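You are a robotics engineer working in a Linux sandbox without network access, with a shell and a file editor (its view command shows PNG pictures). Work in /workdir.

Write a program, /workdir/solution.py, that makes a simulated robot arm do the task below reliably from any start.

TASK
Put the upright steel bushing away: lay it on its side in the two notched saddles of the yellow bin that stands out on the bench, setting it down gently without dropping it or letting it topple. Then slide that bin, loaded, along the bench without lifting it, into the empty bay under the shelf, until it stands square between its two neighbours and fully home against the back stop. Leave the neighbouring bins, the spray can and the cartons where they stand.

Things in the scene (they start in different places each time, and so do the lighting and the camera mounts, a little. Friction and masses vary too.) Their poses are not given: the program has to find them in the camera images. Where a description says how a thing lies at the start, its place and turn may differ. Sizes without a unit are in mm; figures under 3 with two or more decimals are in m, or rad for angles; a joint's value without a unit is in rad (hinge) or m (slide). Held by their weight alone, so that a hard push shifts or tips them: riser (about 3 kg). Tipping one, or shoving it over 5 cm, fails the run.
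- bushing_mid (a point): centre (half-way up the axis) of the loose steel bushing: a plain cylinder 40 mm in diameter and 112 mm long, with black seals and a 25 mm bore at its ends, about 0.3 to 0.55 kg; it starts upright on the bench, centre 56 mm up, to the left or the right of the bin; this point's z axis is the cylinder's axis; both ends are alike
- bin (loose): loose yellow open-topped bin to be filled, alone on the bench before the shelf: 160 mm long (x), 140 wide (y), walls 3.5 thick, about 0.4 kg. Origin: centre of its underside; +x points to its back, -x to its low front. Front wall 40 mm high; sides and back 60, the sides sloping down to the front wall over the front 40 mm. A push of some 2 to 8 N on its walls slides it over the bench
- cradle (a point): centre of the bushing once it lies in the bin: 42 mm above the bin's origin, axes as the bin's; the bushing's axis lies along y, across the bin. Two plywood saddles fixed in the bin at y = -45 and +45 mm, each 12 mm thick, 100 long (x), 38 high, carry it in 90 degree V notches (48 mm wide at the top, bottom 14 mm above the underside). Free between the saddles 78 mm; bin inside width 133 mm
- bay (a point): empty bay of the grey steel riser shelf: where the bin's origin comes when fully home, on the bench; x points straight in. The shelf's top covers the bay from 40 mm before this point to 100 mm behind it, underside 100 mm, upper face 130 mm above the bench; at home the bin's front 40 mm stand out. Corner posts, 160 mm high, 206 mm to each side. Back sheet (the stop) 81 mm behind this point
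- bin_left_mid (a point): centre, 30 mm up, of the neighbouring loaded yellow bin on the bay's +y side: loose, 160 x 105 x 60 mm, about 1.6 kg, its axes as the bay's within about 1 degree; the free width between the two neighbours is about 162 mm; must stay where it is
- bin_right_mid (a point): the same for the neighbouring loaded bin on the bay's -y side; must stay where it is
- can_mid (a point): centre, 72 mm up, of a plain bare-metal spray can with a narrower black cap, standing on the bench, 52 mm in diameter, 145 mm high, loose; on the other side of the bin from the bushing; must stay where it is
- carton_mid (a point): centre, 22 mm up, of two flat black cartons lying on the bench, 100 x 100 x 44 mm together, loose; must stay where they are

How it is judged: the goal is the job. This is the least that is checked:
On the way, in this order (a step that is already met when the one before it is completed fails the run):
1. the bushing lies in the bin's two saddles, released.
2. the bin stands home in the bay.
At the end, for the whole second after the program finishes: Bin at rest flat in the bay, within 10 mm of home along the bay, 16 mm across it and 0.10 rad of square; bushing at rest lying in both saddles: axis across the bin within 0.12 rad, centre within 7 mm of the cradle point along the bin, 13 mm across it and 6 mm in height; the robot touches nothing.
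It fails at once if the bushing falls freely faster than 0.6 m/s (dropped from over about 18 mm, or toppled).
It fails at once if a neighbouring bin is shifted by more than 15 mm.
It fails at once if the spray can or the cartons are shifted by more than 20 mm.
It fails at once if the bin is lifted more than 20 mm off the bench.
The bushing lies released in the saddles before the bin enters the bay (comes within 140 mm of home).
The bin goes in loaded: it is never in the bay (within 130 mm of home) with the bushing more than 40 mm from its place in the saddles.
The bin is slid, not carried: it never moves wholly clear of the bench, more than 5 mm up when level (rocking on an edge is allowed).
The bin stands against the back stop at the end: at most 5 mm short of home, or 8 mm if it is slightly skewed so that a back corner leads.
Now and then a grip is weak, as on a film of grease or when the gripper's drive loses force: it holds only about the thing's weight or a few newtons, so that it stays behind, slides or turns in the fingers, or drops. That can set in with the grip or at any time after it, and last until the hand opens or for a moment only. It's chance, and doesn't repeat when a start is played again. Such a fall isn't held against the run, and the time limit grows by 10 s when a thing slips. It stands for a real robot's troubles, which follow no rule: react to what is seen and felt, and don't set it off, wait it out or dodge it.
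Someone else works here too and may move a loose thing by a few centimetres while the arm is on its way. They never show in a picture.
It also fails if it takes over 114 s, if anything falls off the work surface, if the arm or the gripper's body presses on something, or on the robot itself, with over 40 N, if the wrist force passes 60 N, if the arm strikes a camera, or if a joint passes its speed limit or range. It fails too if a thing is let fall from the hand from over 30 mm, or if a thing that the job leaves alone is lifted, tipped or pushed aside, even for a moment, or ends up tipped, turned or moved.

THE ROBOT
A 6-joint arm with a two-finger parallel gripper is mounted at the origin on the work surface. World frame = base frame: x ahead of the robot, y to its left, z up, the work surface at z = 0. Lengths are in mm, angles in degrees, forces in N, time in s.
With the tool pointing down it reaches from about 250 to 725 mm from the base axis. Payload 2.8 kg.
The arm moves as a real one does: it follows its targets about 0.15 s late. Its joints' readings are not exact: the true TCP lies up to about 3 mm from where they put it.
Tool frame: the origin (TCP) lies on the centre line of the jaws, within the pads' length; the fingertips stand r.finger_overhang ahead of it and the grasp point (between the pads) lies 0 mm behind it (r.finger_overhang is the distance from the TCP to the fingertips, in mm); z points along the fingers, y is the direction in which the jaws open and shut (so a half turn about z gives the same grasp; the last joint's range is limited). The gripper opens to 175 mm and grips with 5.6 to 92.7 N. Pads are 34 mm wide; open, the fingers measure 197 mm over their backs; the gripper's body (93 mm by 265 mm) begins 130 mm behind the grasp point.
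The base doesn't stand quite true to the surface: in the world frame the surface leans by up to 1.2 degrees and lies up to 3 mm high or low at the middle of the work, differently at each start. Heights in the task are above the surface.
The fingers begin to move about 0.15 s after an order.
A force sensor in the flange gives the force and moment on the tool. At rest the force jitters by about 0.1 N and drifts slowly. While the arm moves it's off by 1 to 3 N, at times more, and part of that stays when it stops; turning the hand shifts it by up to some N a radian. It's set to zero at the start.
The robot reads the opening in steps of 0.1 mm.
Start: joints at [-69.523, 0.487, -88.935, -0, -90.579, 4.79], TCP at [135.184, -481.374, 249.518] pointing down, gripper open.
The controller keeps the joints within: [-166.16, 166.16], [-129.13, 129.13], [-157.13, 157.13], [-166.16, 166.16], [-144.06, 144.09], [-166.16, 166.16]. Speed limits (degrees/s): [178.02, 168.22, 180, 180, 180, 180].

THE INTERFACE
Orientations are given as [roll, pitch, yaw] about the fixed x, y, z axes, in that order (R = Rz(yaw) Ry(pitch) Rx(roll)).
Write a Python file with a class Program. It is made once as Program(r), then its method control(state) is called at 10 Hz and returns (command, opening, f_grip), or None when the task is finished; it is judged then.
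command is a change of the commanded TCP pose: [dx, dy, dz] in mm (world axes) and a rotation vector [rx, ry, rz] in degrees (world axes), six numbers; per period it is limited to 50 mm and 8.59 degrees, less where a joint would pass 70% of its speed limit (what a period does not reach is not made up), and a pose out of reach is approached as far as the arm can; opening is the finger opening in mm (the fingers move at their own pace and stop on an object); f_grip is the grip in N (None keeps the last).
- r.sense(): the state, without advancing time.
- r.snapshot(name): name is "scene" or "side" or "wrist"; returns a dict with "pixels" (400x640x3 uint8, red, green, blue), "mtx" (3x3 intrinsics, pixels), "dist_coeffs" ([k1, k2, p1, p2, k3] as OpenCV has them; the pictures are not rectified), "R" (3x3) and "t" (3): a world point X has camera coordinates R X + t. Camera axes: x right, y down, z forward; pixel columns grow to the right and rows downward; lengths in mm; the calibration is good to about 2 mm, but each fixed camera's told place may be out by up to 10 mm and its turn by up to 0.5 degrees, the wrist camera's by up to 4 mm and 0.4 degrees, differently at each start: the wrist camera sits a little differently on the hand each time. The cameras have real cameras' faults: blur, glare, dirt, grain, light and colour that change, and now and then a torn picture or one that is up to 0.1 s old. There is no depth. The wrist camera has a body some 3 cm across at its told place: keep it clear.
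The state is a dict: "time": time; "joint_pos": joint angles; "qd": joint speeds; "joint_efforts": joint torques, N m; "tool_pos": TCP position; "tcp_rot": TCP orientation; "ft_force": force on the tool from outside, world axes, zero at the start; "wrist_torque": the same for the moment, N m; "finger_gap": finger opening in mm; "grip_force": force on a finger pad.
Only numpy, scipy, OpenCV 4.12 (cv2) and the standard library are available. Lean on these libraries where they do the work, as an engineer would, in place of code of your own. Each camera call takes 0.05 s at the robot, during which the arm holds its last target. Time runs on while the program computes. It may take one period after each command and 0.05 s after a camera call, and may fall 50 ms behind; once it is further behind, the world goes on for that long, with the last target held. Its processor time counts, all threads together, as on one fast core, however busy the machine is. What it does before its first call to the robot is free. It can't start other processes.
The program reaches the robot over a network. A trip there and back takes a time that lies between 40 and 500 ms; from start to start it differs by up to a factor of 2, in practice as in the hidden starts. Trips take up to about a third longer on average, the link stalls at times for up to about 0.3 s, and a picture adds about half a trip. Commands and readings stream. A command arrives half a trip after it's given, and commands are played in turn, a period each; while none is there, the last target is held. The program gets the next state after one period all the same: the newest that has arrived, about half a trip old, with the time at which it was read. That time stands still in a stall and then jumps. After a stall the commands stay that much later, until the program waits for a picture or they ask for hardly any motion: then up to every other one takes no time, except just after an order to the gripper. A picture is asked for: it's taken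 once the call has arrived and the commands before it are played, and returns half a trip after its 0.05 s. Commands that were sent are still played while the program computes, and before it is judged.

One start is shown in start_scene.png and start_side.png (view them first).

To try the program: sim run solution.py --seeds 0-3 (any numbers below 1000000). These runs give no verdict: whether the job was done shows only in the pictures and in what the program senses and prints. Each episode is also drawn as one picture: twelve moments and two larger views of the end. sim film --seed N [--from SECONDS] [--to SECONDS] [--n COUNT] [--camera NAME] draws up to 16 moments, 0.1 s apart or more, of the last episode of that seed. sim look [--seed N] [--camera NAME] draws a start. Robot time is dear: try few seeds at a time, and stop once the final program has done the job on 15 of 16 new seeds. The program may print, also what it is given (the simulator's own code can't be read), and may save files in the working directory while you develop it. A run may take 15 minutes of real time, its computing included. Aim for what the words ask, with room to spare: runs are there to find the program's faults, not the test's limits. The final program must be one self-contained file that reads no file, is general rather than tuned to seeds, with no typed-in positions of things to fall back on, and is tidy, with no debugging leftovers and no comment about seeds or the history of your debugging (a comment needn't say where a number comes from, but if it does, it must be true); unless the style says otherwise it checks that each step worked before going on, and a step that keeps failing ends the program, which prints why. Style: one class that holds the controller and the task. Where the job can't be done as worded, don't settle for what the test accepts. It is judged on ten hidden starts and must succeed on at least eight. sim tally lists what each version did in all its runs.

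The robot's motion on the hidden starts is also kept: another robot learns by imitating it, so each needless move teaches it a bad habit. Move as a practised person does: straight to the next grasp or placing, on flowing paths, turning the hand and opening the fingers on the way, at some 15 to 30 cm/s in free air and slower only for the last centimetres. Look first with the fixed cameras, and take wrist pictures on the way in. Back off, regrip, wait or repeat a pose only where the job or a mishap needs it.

```bash
cd /workdir; ls -la; sim --help; nproc; python3 -c "import cv2,scipy;print(cv2.__version__,scipy.__version__)"
```

View /workdir/start_scene.png

View /workdir/start_side.png

```text
total 752
drwxr-xr-x  3 agent agent   4096 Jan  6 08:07 .
drwxr-xr-x 23 root  root    4096 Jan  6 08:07 ..
drwxr-xr-x  2 agent agent   4096 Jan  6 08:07 pics
-rw-r--r--  1 agent agent 364870 Jan  1  1970 start_scene.png
-rw-r--r--  1 agent agent 385444 Jan  1  1970 start_side.png
usage: sim [-h] {run,look,film,tally} ...

positional arguments:
  {run,look,film,tally}

options:
  -h, --help            show this help message and exit
4
4.12.0 1.16.1
```

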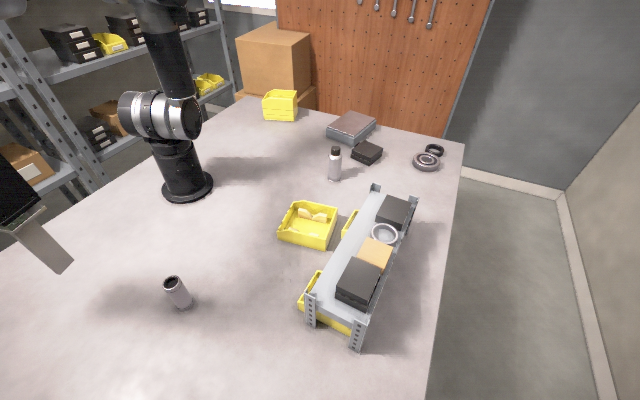

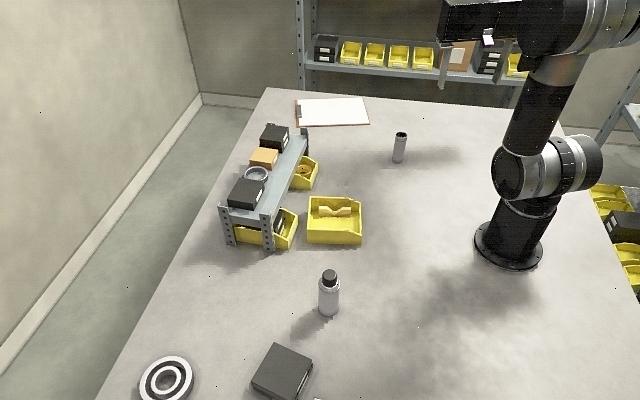

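```bash
cd /workdir; for c in run look film tally; do sim $c --help; done; ls pics; sim look --seed 1; sim look --seed 1 --camera wrist; ls pics; pip list 2>/dev/null
```

```text
usage: sim run [-h] [--seeds SEEDS] [--film] program

positional arguments:
  program

options:
  -h, --help     show this help message and exit
  --seeds SEEDS
  --film
usage: sim look [-h] [--seed SEED] [--camera CAMERA]

options:
  -h, --help       show this help message and exit
  --seed SEED
  --camera CAMERA
usage: sim film [-h] [--seed SEED] [--from START] [--to STOP] [--n N]
                [--camera CAMERA]

options:
  -h, --help       show this help message and exit
  --seed SEED
  --from START
  --to STOP
  --n N
  --camera CAMERA
usage: sim tally [-h] [program]

positional arguments:
  program

options:
  -h, --help  show this help message and exit
picture: /workdir/pics/look_1.png
picture: /workdir/pics/look_2.png
look_1.png
look_2.png
```

View /workdir/pics/look_1.png

View /workdir/pics/look_2.png

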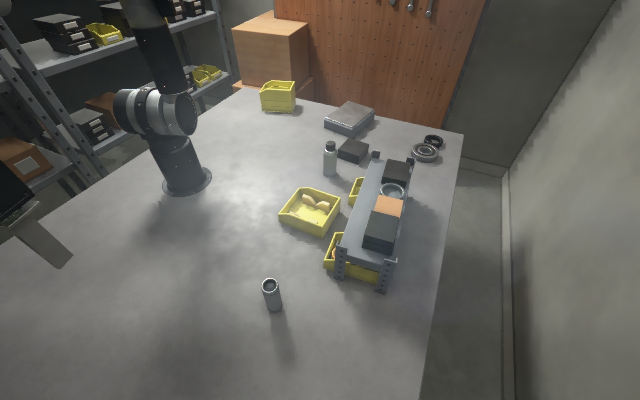

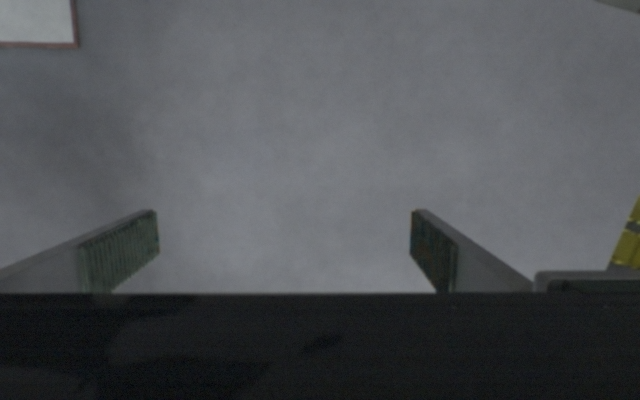

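```bash
cd /workdir; mkdir -p d; cat > probe.py <<'E'
import numpy as np, pickle, os, glob, time
class Program:
    def __init__(s,r):
        s.r=r
        d={n:r.snapshot(n) for n in ("scene","side","wrist")}
        d['state']=r.sense()
        print(r.finger_overhang, [a for a in dir(r) if a[0]!='_'])
        print(d['state'])
        for n in ("scene","side","wrist"): print(n,{k:np.round(v,4).tolist() for k,v in d[n].items() if k!='pixels'})
        pickle.dump(d,open('d/start_%d.pkl'%(time.time()*1000),'wb'))
    def control(s,st): return None
E
time sim run probe.py --seeds 0-1; ls d pics
```

```text
seed 0: ran (2.57 s)
  peaks (forces smoothed over 0.04 s; joint_speed as a share of its limit): {'wrist_N': 0.03, 'joint_speed': 0.0}
  printed:
    11.0 ['PlanningError', 'finger_overhang', 'sense', 'snapshot']
    {'time': 1.125, 'joint_pos': array([-6.95224468e+01,  5.10753399e-01, -8.89349792e+01,  6.50050789e-03,
           -9.05797200e+01,  4.79014348e+00]), 'qd': array([ 0.01244831,  0.03283479,  0.04242307,  0.03397571, -0.04841267,
           -0.02081367]), 'joint_efforts': array([-1.42825687e-01, -2.54584229e+01,  3.15357308e+01, -1.74692726e+00,
            5.00704964e-02, -5.97697977e-03]), 'tool_pos': array([ 135.2195814 , -481.33392487,  249.3016146 ]), 'tcp_rot': array([-1.79995648e+02,  2.59065413e-02, -7.43125249e+01]), 'ft_force': array([-0.12628664, -0.14108612, -0.03805018]), 'wrist_torque': array([ 0.00021782,  0.00992892, -0.0042726 ]), 'grip_force': 0.0, 'finger_gap': 174.906}
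    scene {'mtx': [[276.8148, 0.0, 319.5], [0.0, 276.8148, 199.5], [0.0, 0.0, 1.0]], 'dist_coeffs': [0.001, -0.0002, 0.0, 0.0, 0.0], 'R': [[0.9052, 0.4251, 0.0034], [0.3146, -0.6645, -0.6778], [-0.2858, 0.6146, -0.7353]], 't': [-506.155, -85.3939, 1085.0161]}
    side {'mtx': [[401.5, 0.0, 319.9], [0.0, 401.5, 216.1], [0.0, 0.0, 1.0]], 'dist_coeffs': [0.0427, 0.0, 0.0, 0.0, 0.0], 'R': [[-0.9808, -0.1944, 0.0159], [-0.1492, 0.6954, -0.7029], [0.1256, -0.6918, -0.7111]], 't': [543.9158, 101.5994, 1150.2027]}
    wrist {'mtx': [[360.3333, 0.0, 320.3333], [0.0, 360.1667, 199.8333], [0.0, 0.0, 1.0]], 'dist_coeffs': [-0.028, 0.0185, 0.0, 0.0, 0.0], 'R': [[-0.9625, -0.2712, -0.0003], [-0.2664, 0.9452, 0.1888], [-0.0509, 0.1818, -0.982]], 't': [-22.8098, 466.3428, 578.0399]}
seed 1: ran (2.46 s)
  peaks (forces smoothed over 0.04 s; joint_speed as a share of its limit): {'wrist_N': 0.03, 'joint_speed': 0.0}
  printed:
    11.0 ['PlanningError', 'finger_overhang', 'sense', 'snapshot']
    {'time': 1.0417, 'joint_pos': array([-6.95229358e+01,  5.10963027e-01, -8.89805008e+01,  6.16986171e-03,
           -9.05791015e+01,  4.78989246e+00]), 'qd': array([ 0.03328479,  0.04585652,  0.02929879,  0.00516998, -0.00301804,
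            0.0333484 ]), 'joint_efforts': array([ 3.69739964e-01, -3.71764234e+01,  2.56858382e+01, -1.59164776e+00,
            2.41219721e-02,  9.86201046e-03]), 'tool_pos': array([ 135.10601636, -481.0484966 ,  248.90685129]), 'tcp_rot': array([-1.79999744e+02,  7.08341247e-02, -7.43127696e+01]), 'ft_force': array([-0.089632  , -0.1524751 , -0.08528986]), 'wrist_torque': array([-0.00951587, -0.00131145,  0.00605811]), 'grip_force': 0.0, 'finger_gap': 174.906}
    scene {'mtx': [[276.8148, 0.0, 319.5], [0.0, 276.8148, 199.5], [0.0, 0.0, 1.0]], 'dist_coeffs': [0.001, -0.0002, 0.0, 0.0, 0.0], 'R': [[0.9083, 0.4183, -0.0079], [0.2898, -0.6426, -0.7093], [-0.3018, 0.6419, -0.7049]], 't': [-513.6878, -73.0314, 1071.0984]}
    side {'mtx': [[401.5, 0.0, 319.9], [0.0, 401.5, 216.1], [0.0, 0.0, 1.0]], 'dist_coeffs': [0.0427, 0.0, 0.0, 0.0, 0.0], 'R': [[-0.9873, -0.159, 0.0032], [-0.1147, 0.6983, -0.7066], [0.1101, -0.6979, -0.7076]], 't': [546.0554, 76.101, 1177.4112]}
    wrist {'mtx': [[360.3333, 0.0, 320.3333], [0.0, 360.1667, 199.8333], [0.0, 0.0, 1.0]], 'dist_coeffs': [-0.028, 0.0185, 0.0, 0.0, 0.0], 'R': [[-0.9625, -0.2712, -0.0002], [-0.2663, 0.9451, 0.1895], [-0.0512, 0.1825, -0.9819]], 't': [-22.8529, 465.8482, 577.9457]}
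2 run
d:
start_1799222862669.pkl
start_1799222864114.pkl

pics:
look_1.png
look_2.png

real	0m4.257s
user	0m0.022s
sys	0m0.011s
```

```bash
cd /workdir; rm d/*; for s in $(seq 0 15); do sim run probe.py --seeds $s >/dev/null; mv d/start_1*???????.pkl d/s$s.pkl; done; ls d; python3 -c "
import pickle,cv2,numpy as np
for n in ('scene','side'):
  ims=[pickle.load(open(f'd/s{i}.pkl','rb'))[n]['pixels'][:,:,::-1] for i in range(16)]
  for k in range(2):
    cv2.imwrite(f'pics/m_{n}{k}.png',np.vstack([np.hstack(ims[8*k+j*2:8*k+j*2+2]) for j in range(4)]))
"
```

View /workdir/pics/m_scene0.png

View /workdir/pics/m_side0.png

View /workdir/pics/m_scene1.png

View /workdir/pics/m_side1.png

```text
s0.pkl
s1.pkl
s10.pkl
s11.pkl
s12.pkl
s13.pkl
s14.pkl
s15.pkl
s2.pkl
s3.pkl
s4.pkl
s5.pkl
s6.pkl
s7.pkl
s8.pkl
s9.pkl
```

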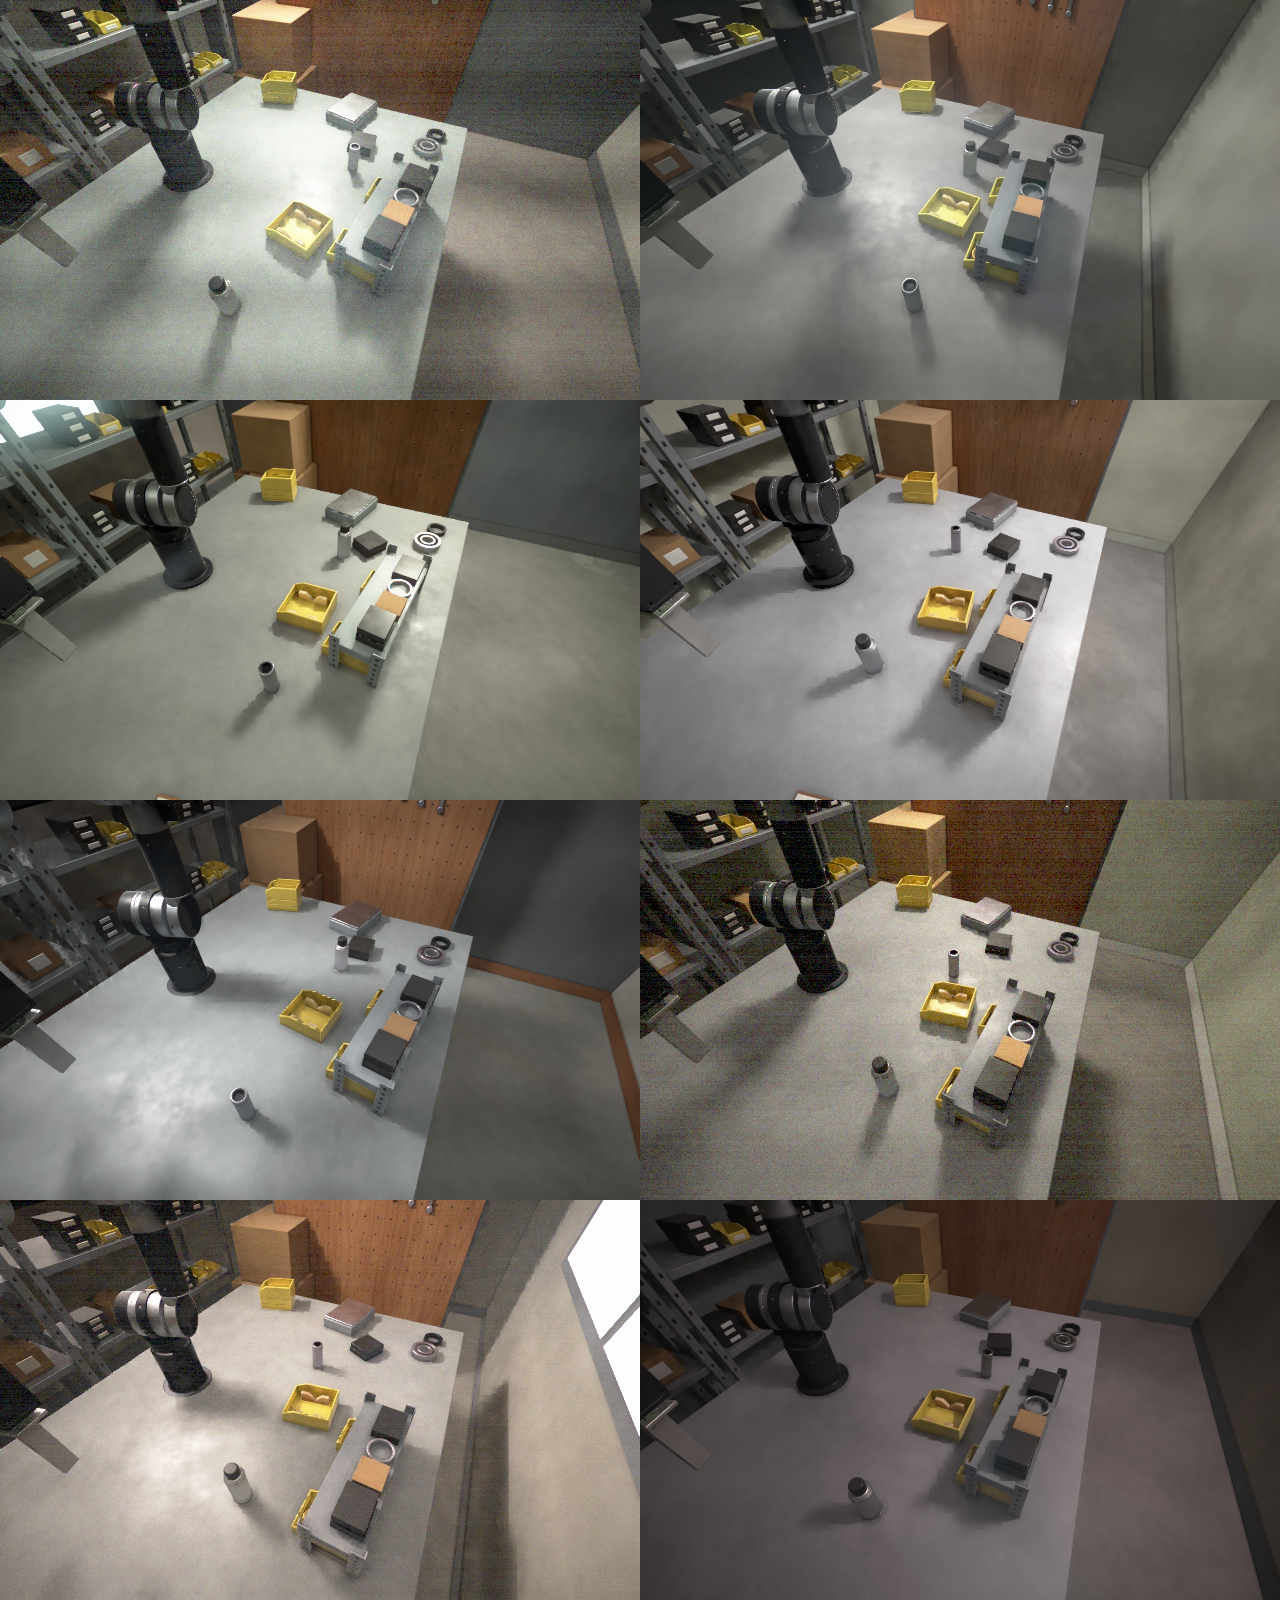

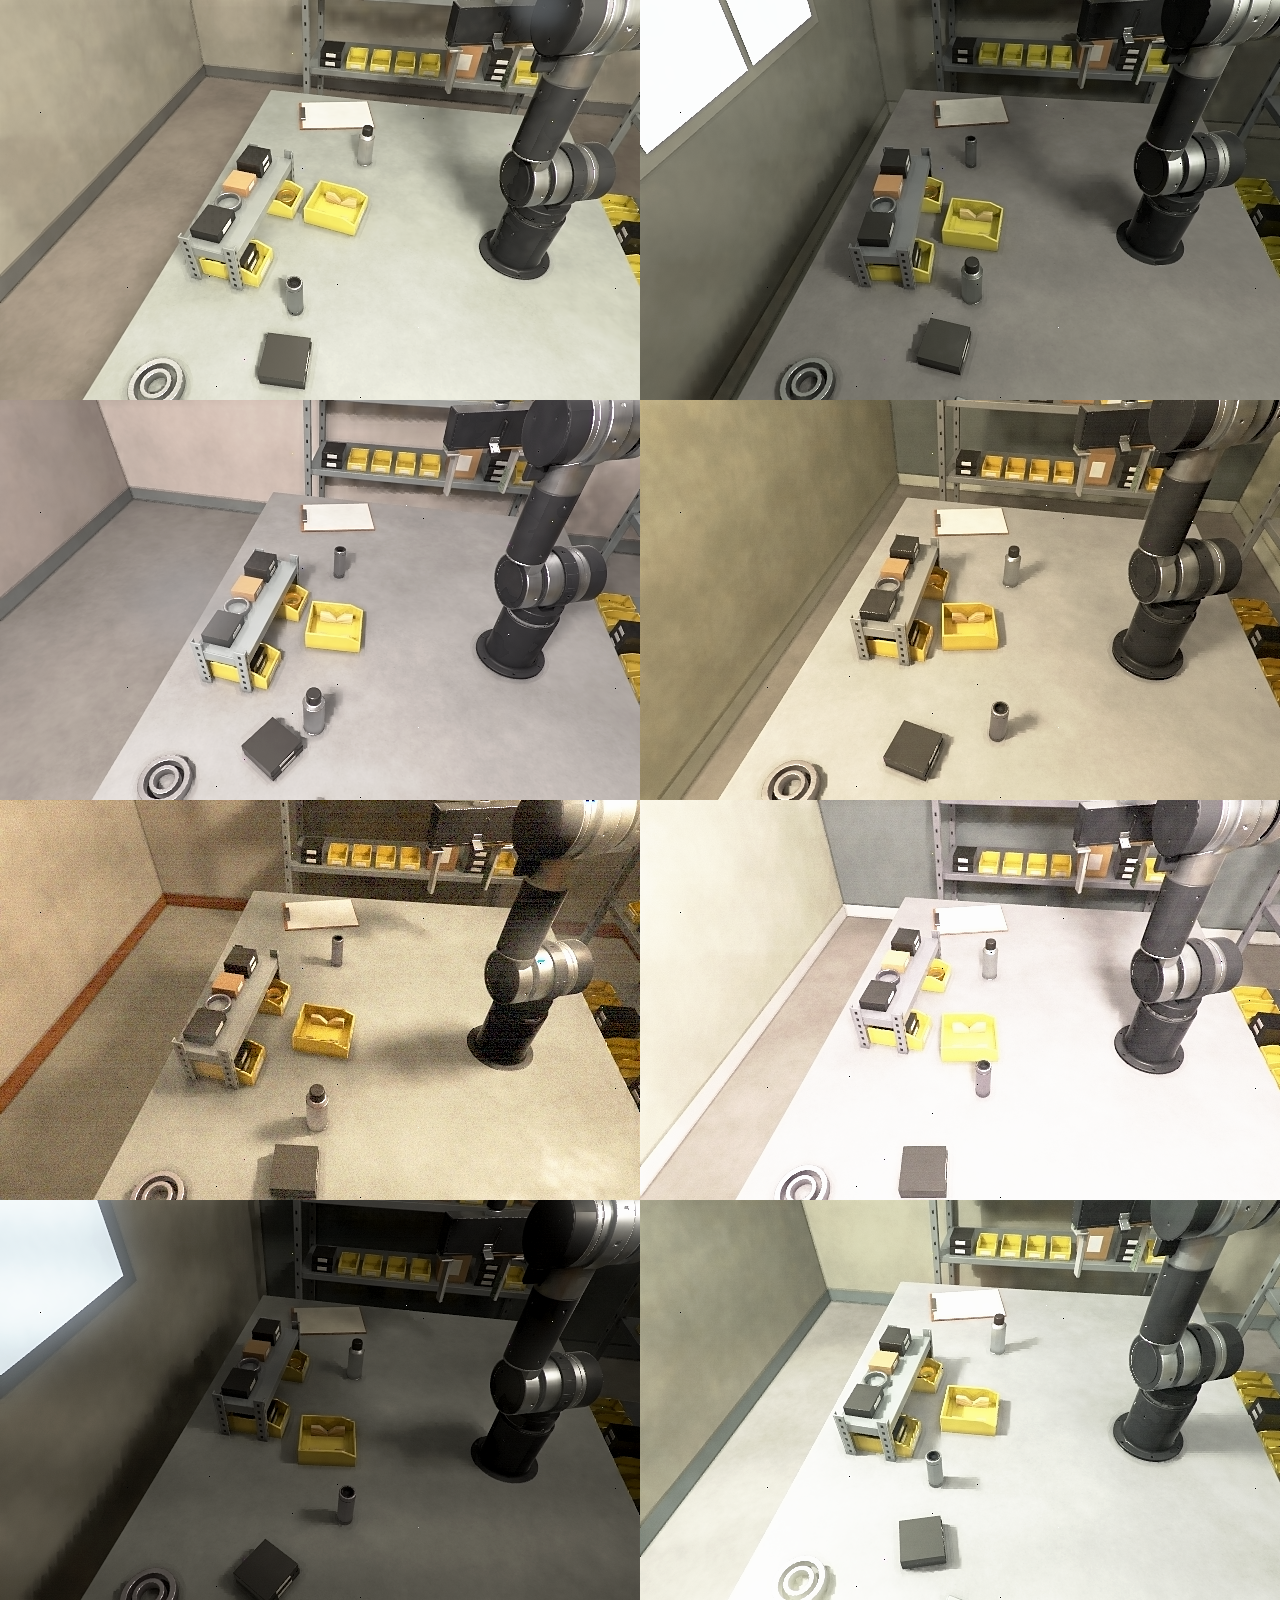

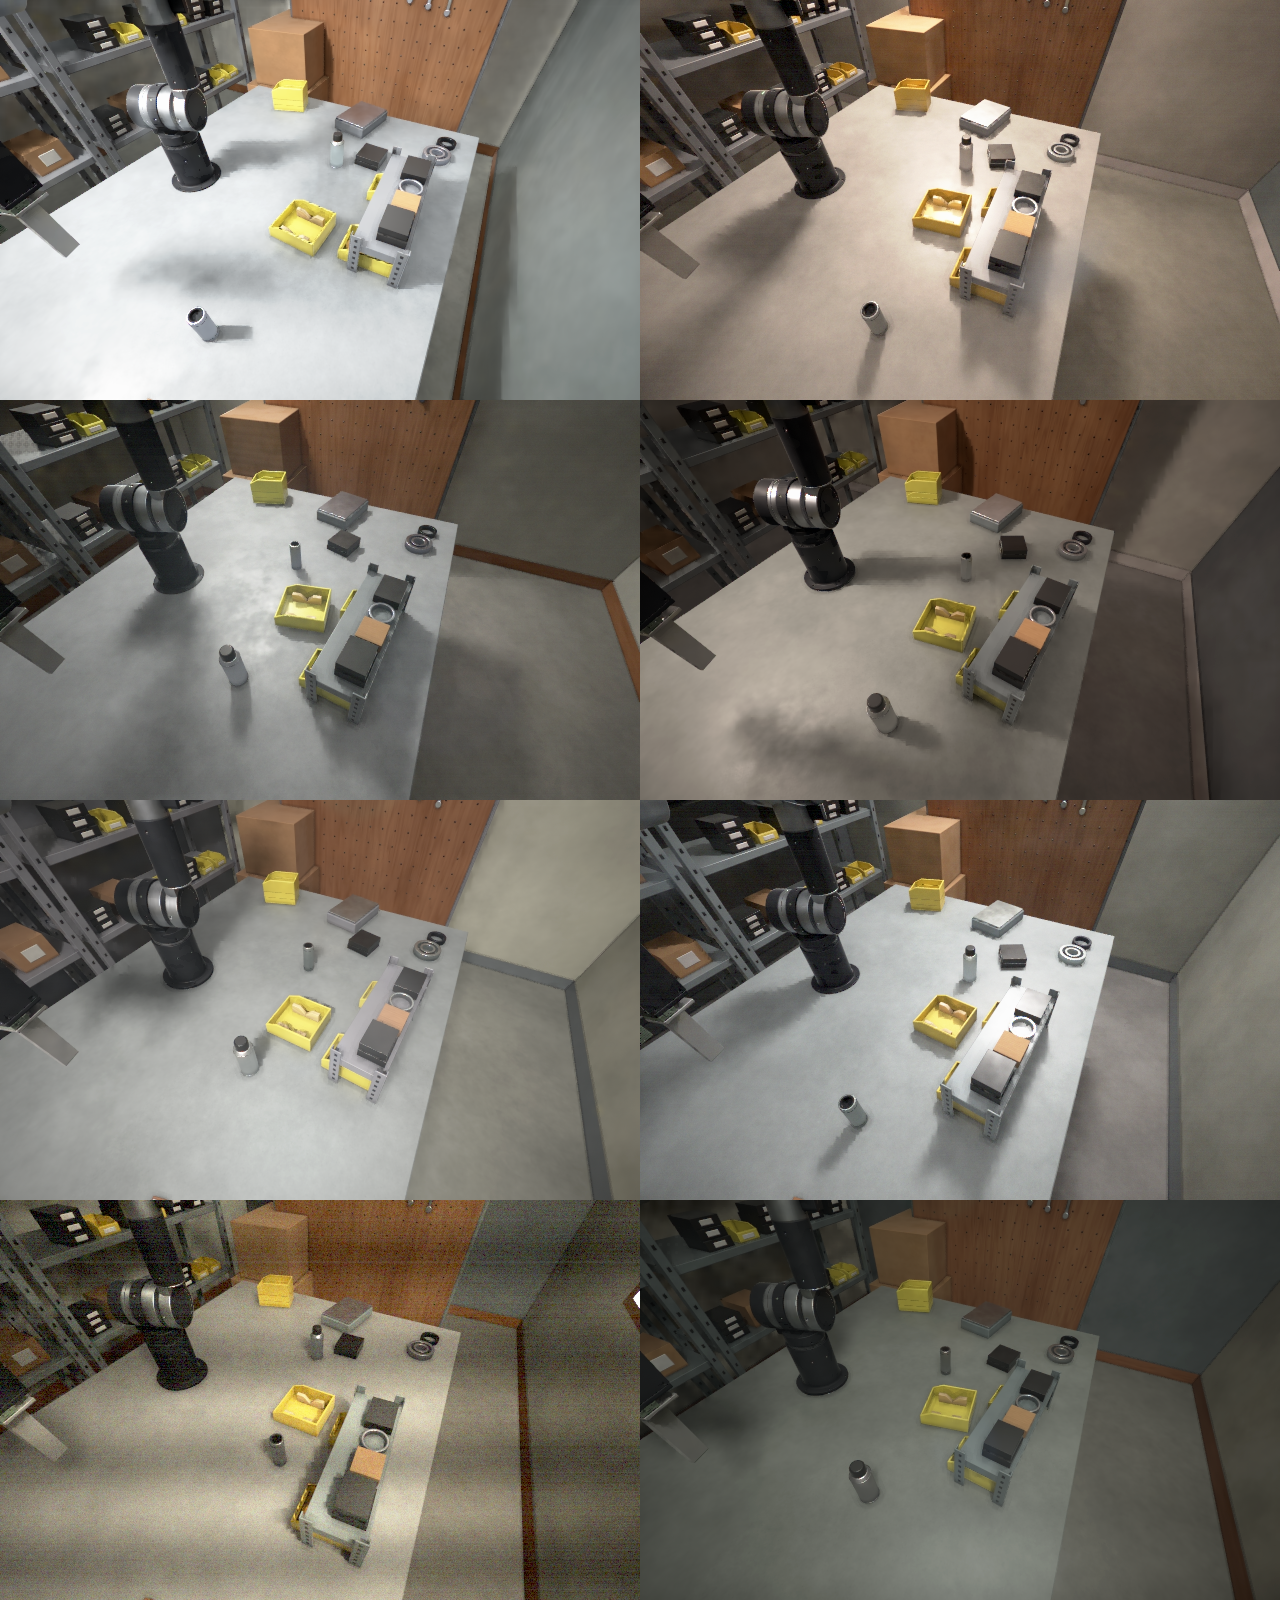

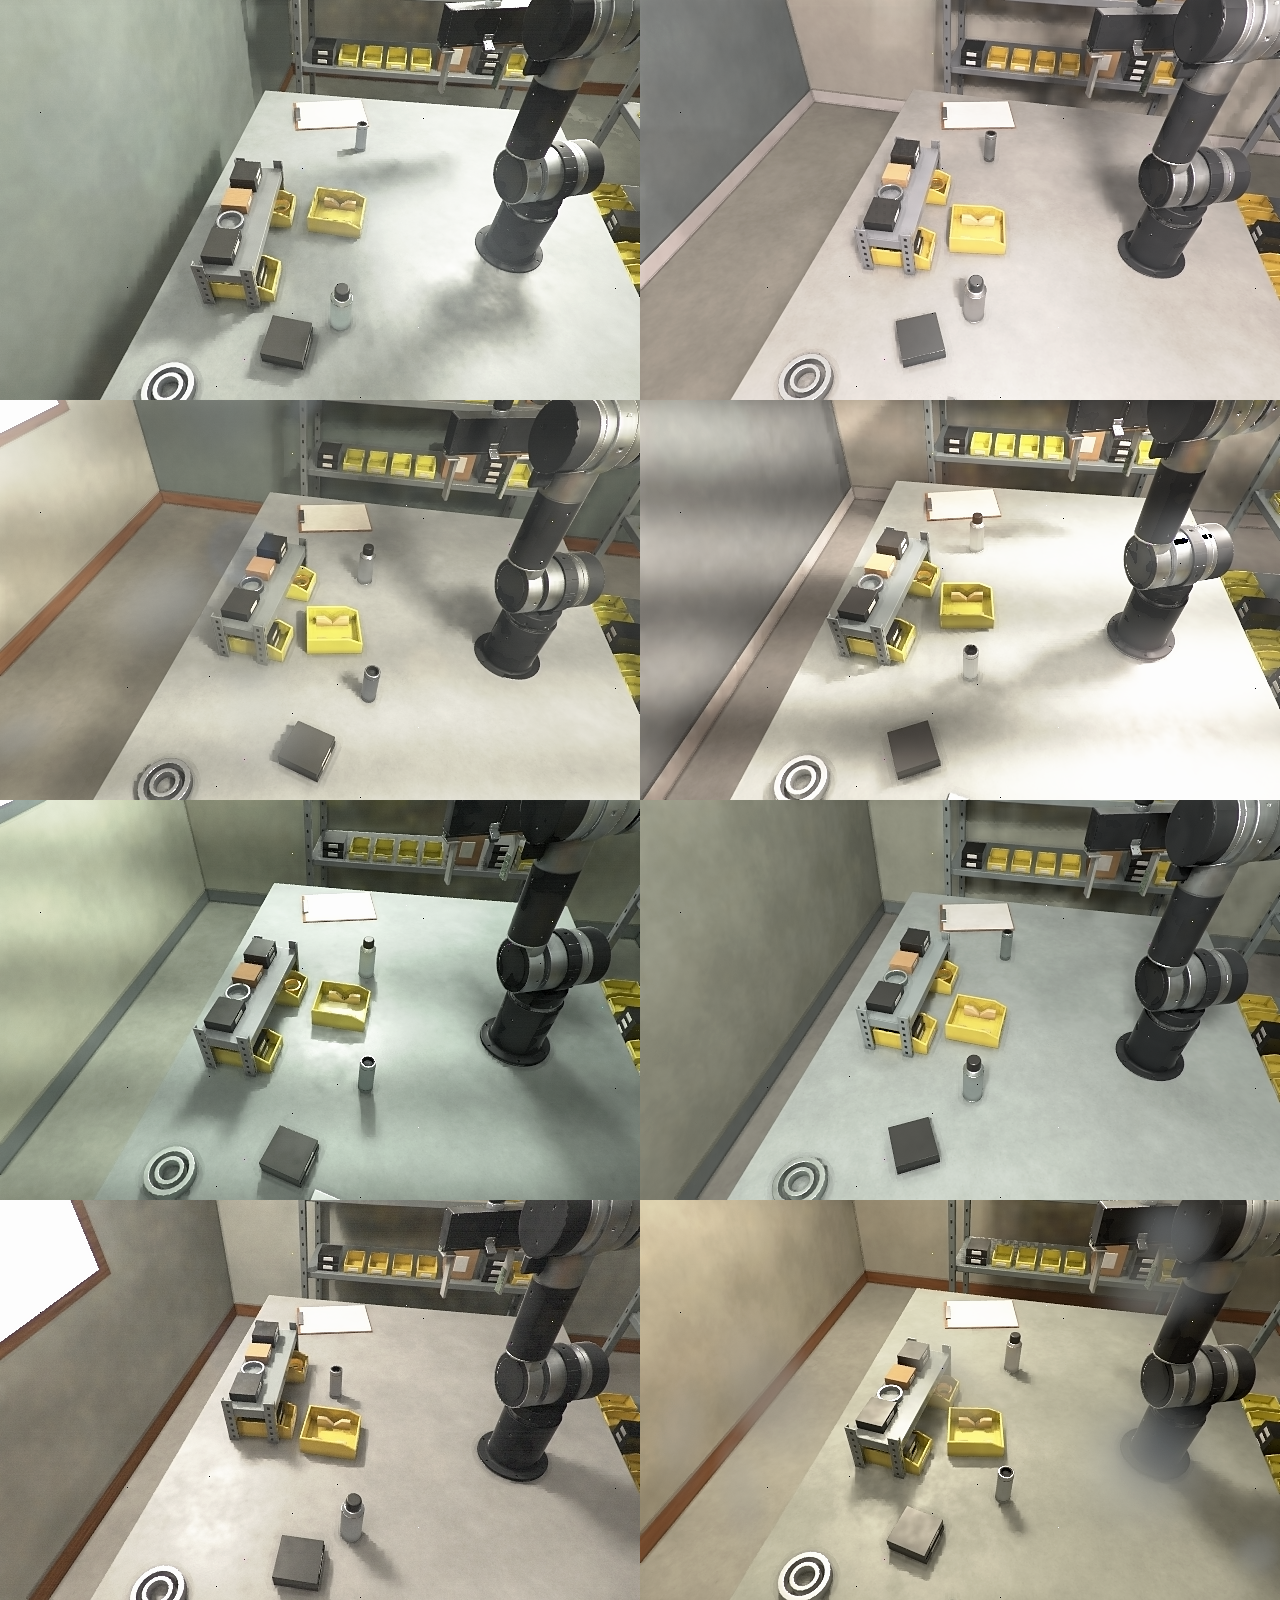

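```bash
cd /workdir; python3 -c "
import pickle,cv2,numpy as np
L=lambda i,n:pickle.load(open(f'd/s{i}.pkl','rb'))[n]['pixels'][:,:,::-1]
z=lambda a:cv2.resize(a,None,fx=4,fy=4,interpolation=cv2.INTER_CUBIC)
cv2.imwrite('pics/z.png',np.vstack([np.hstack([z(L(12,'side')[120:300,185:385]),z(L(3,'scene')[150:330,210:410])]),np.hstack([z(L(0,'side')[140:320,175:375]),z(L(8,'scene')[120:300,250:450])])]))
def tri(i,a,b):
  d=pickle.load(open(f'd/s{i}.pkl','rb'));P=[d[n]['mtx']@np.c_[d[n]['R'],d[n]['t']] for n in('scene','side')]
  X=cv2.triangulatePoints(P[0],P[1],np.array(a,float),np.array(b,float));return (X[:3]/X[3]).ravel()
print(tri(0,(354,147),(294,281)),tri(8,(197,316),(361,123)),tri(14,(277,238),(335,168)),tri(1,(270,284),(330,138)))
d=pickle.load(open('d/s0.pkl','rb'))
for n in ('scene','side'):print(-d[n]['R'].T@d[n]['t'])
"
```

View /workdir/pics/z.png

```text
[556.15712223 307.4460238  118.36851819] [ 475.65568732 -422.24118699  118.84345809] [ 539.60725234 -159.602705    121.08437231] [ 566.19007516 -282.6662156   109.89699847]
[ 795.11895786 -508.42793683  741.64130383]
[404.16301094 830.79148032 880.66498088]
```

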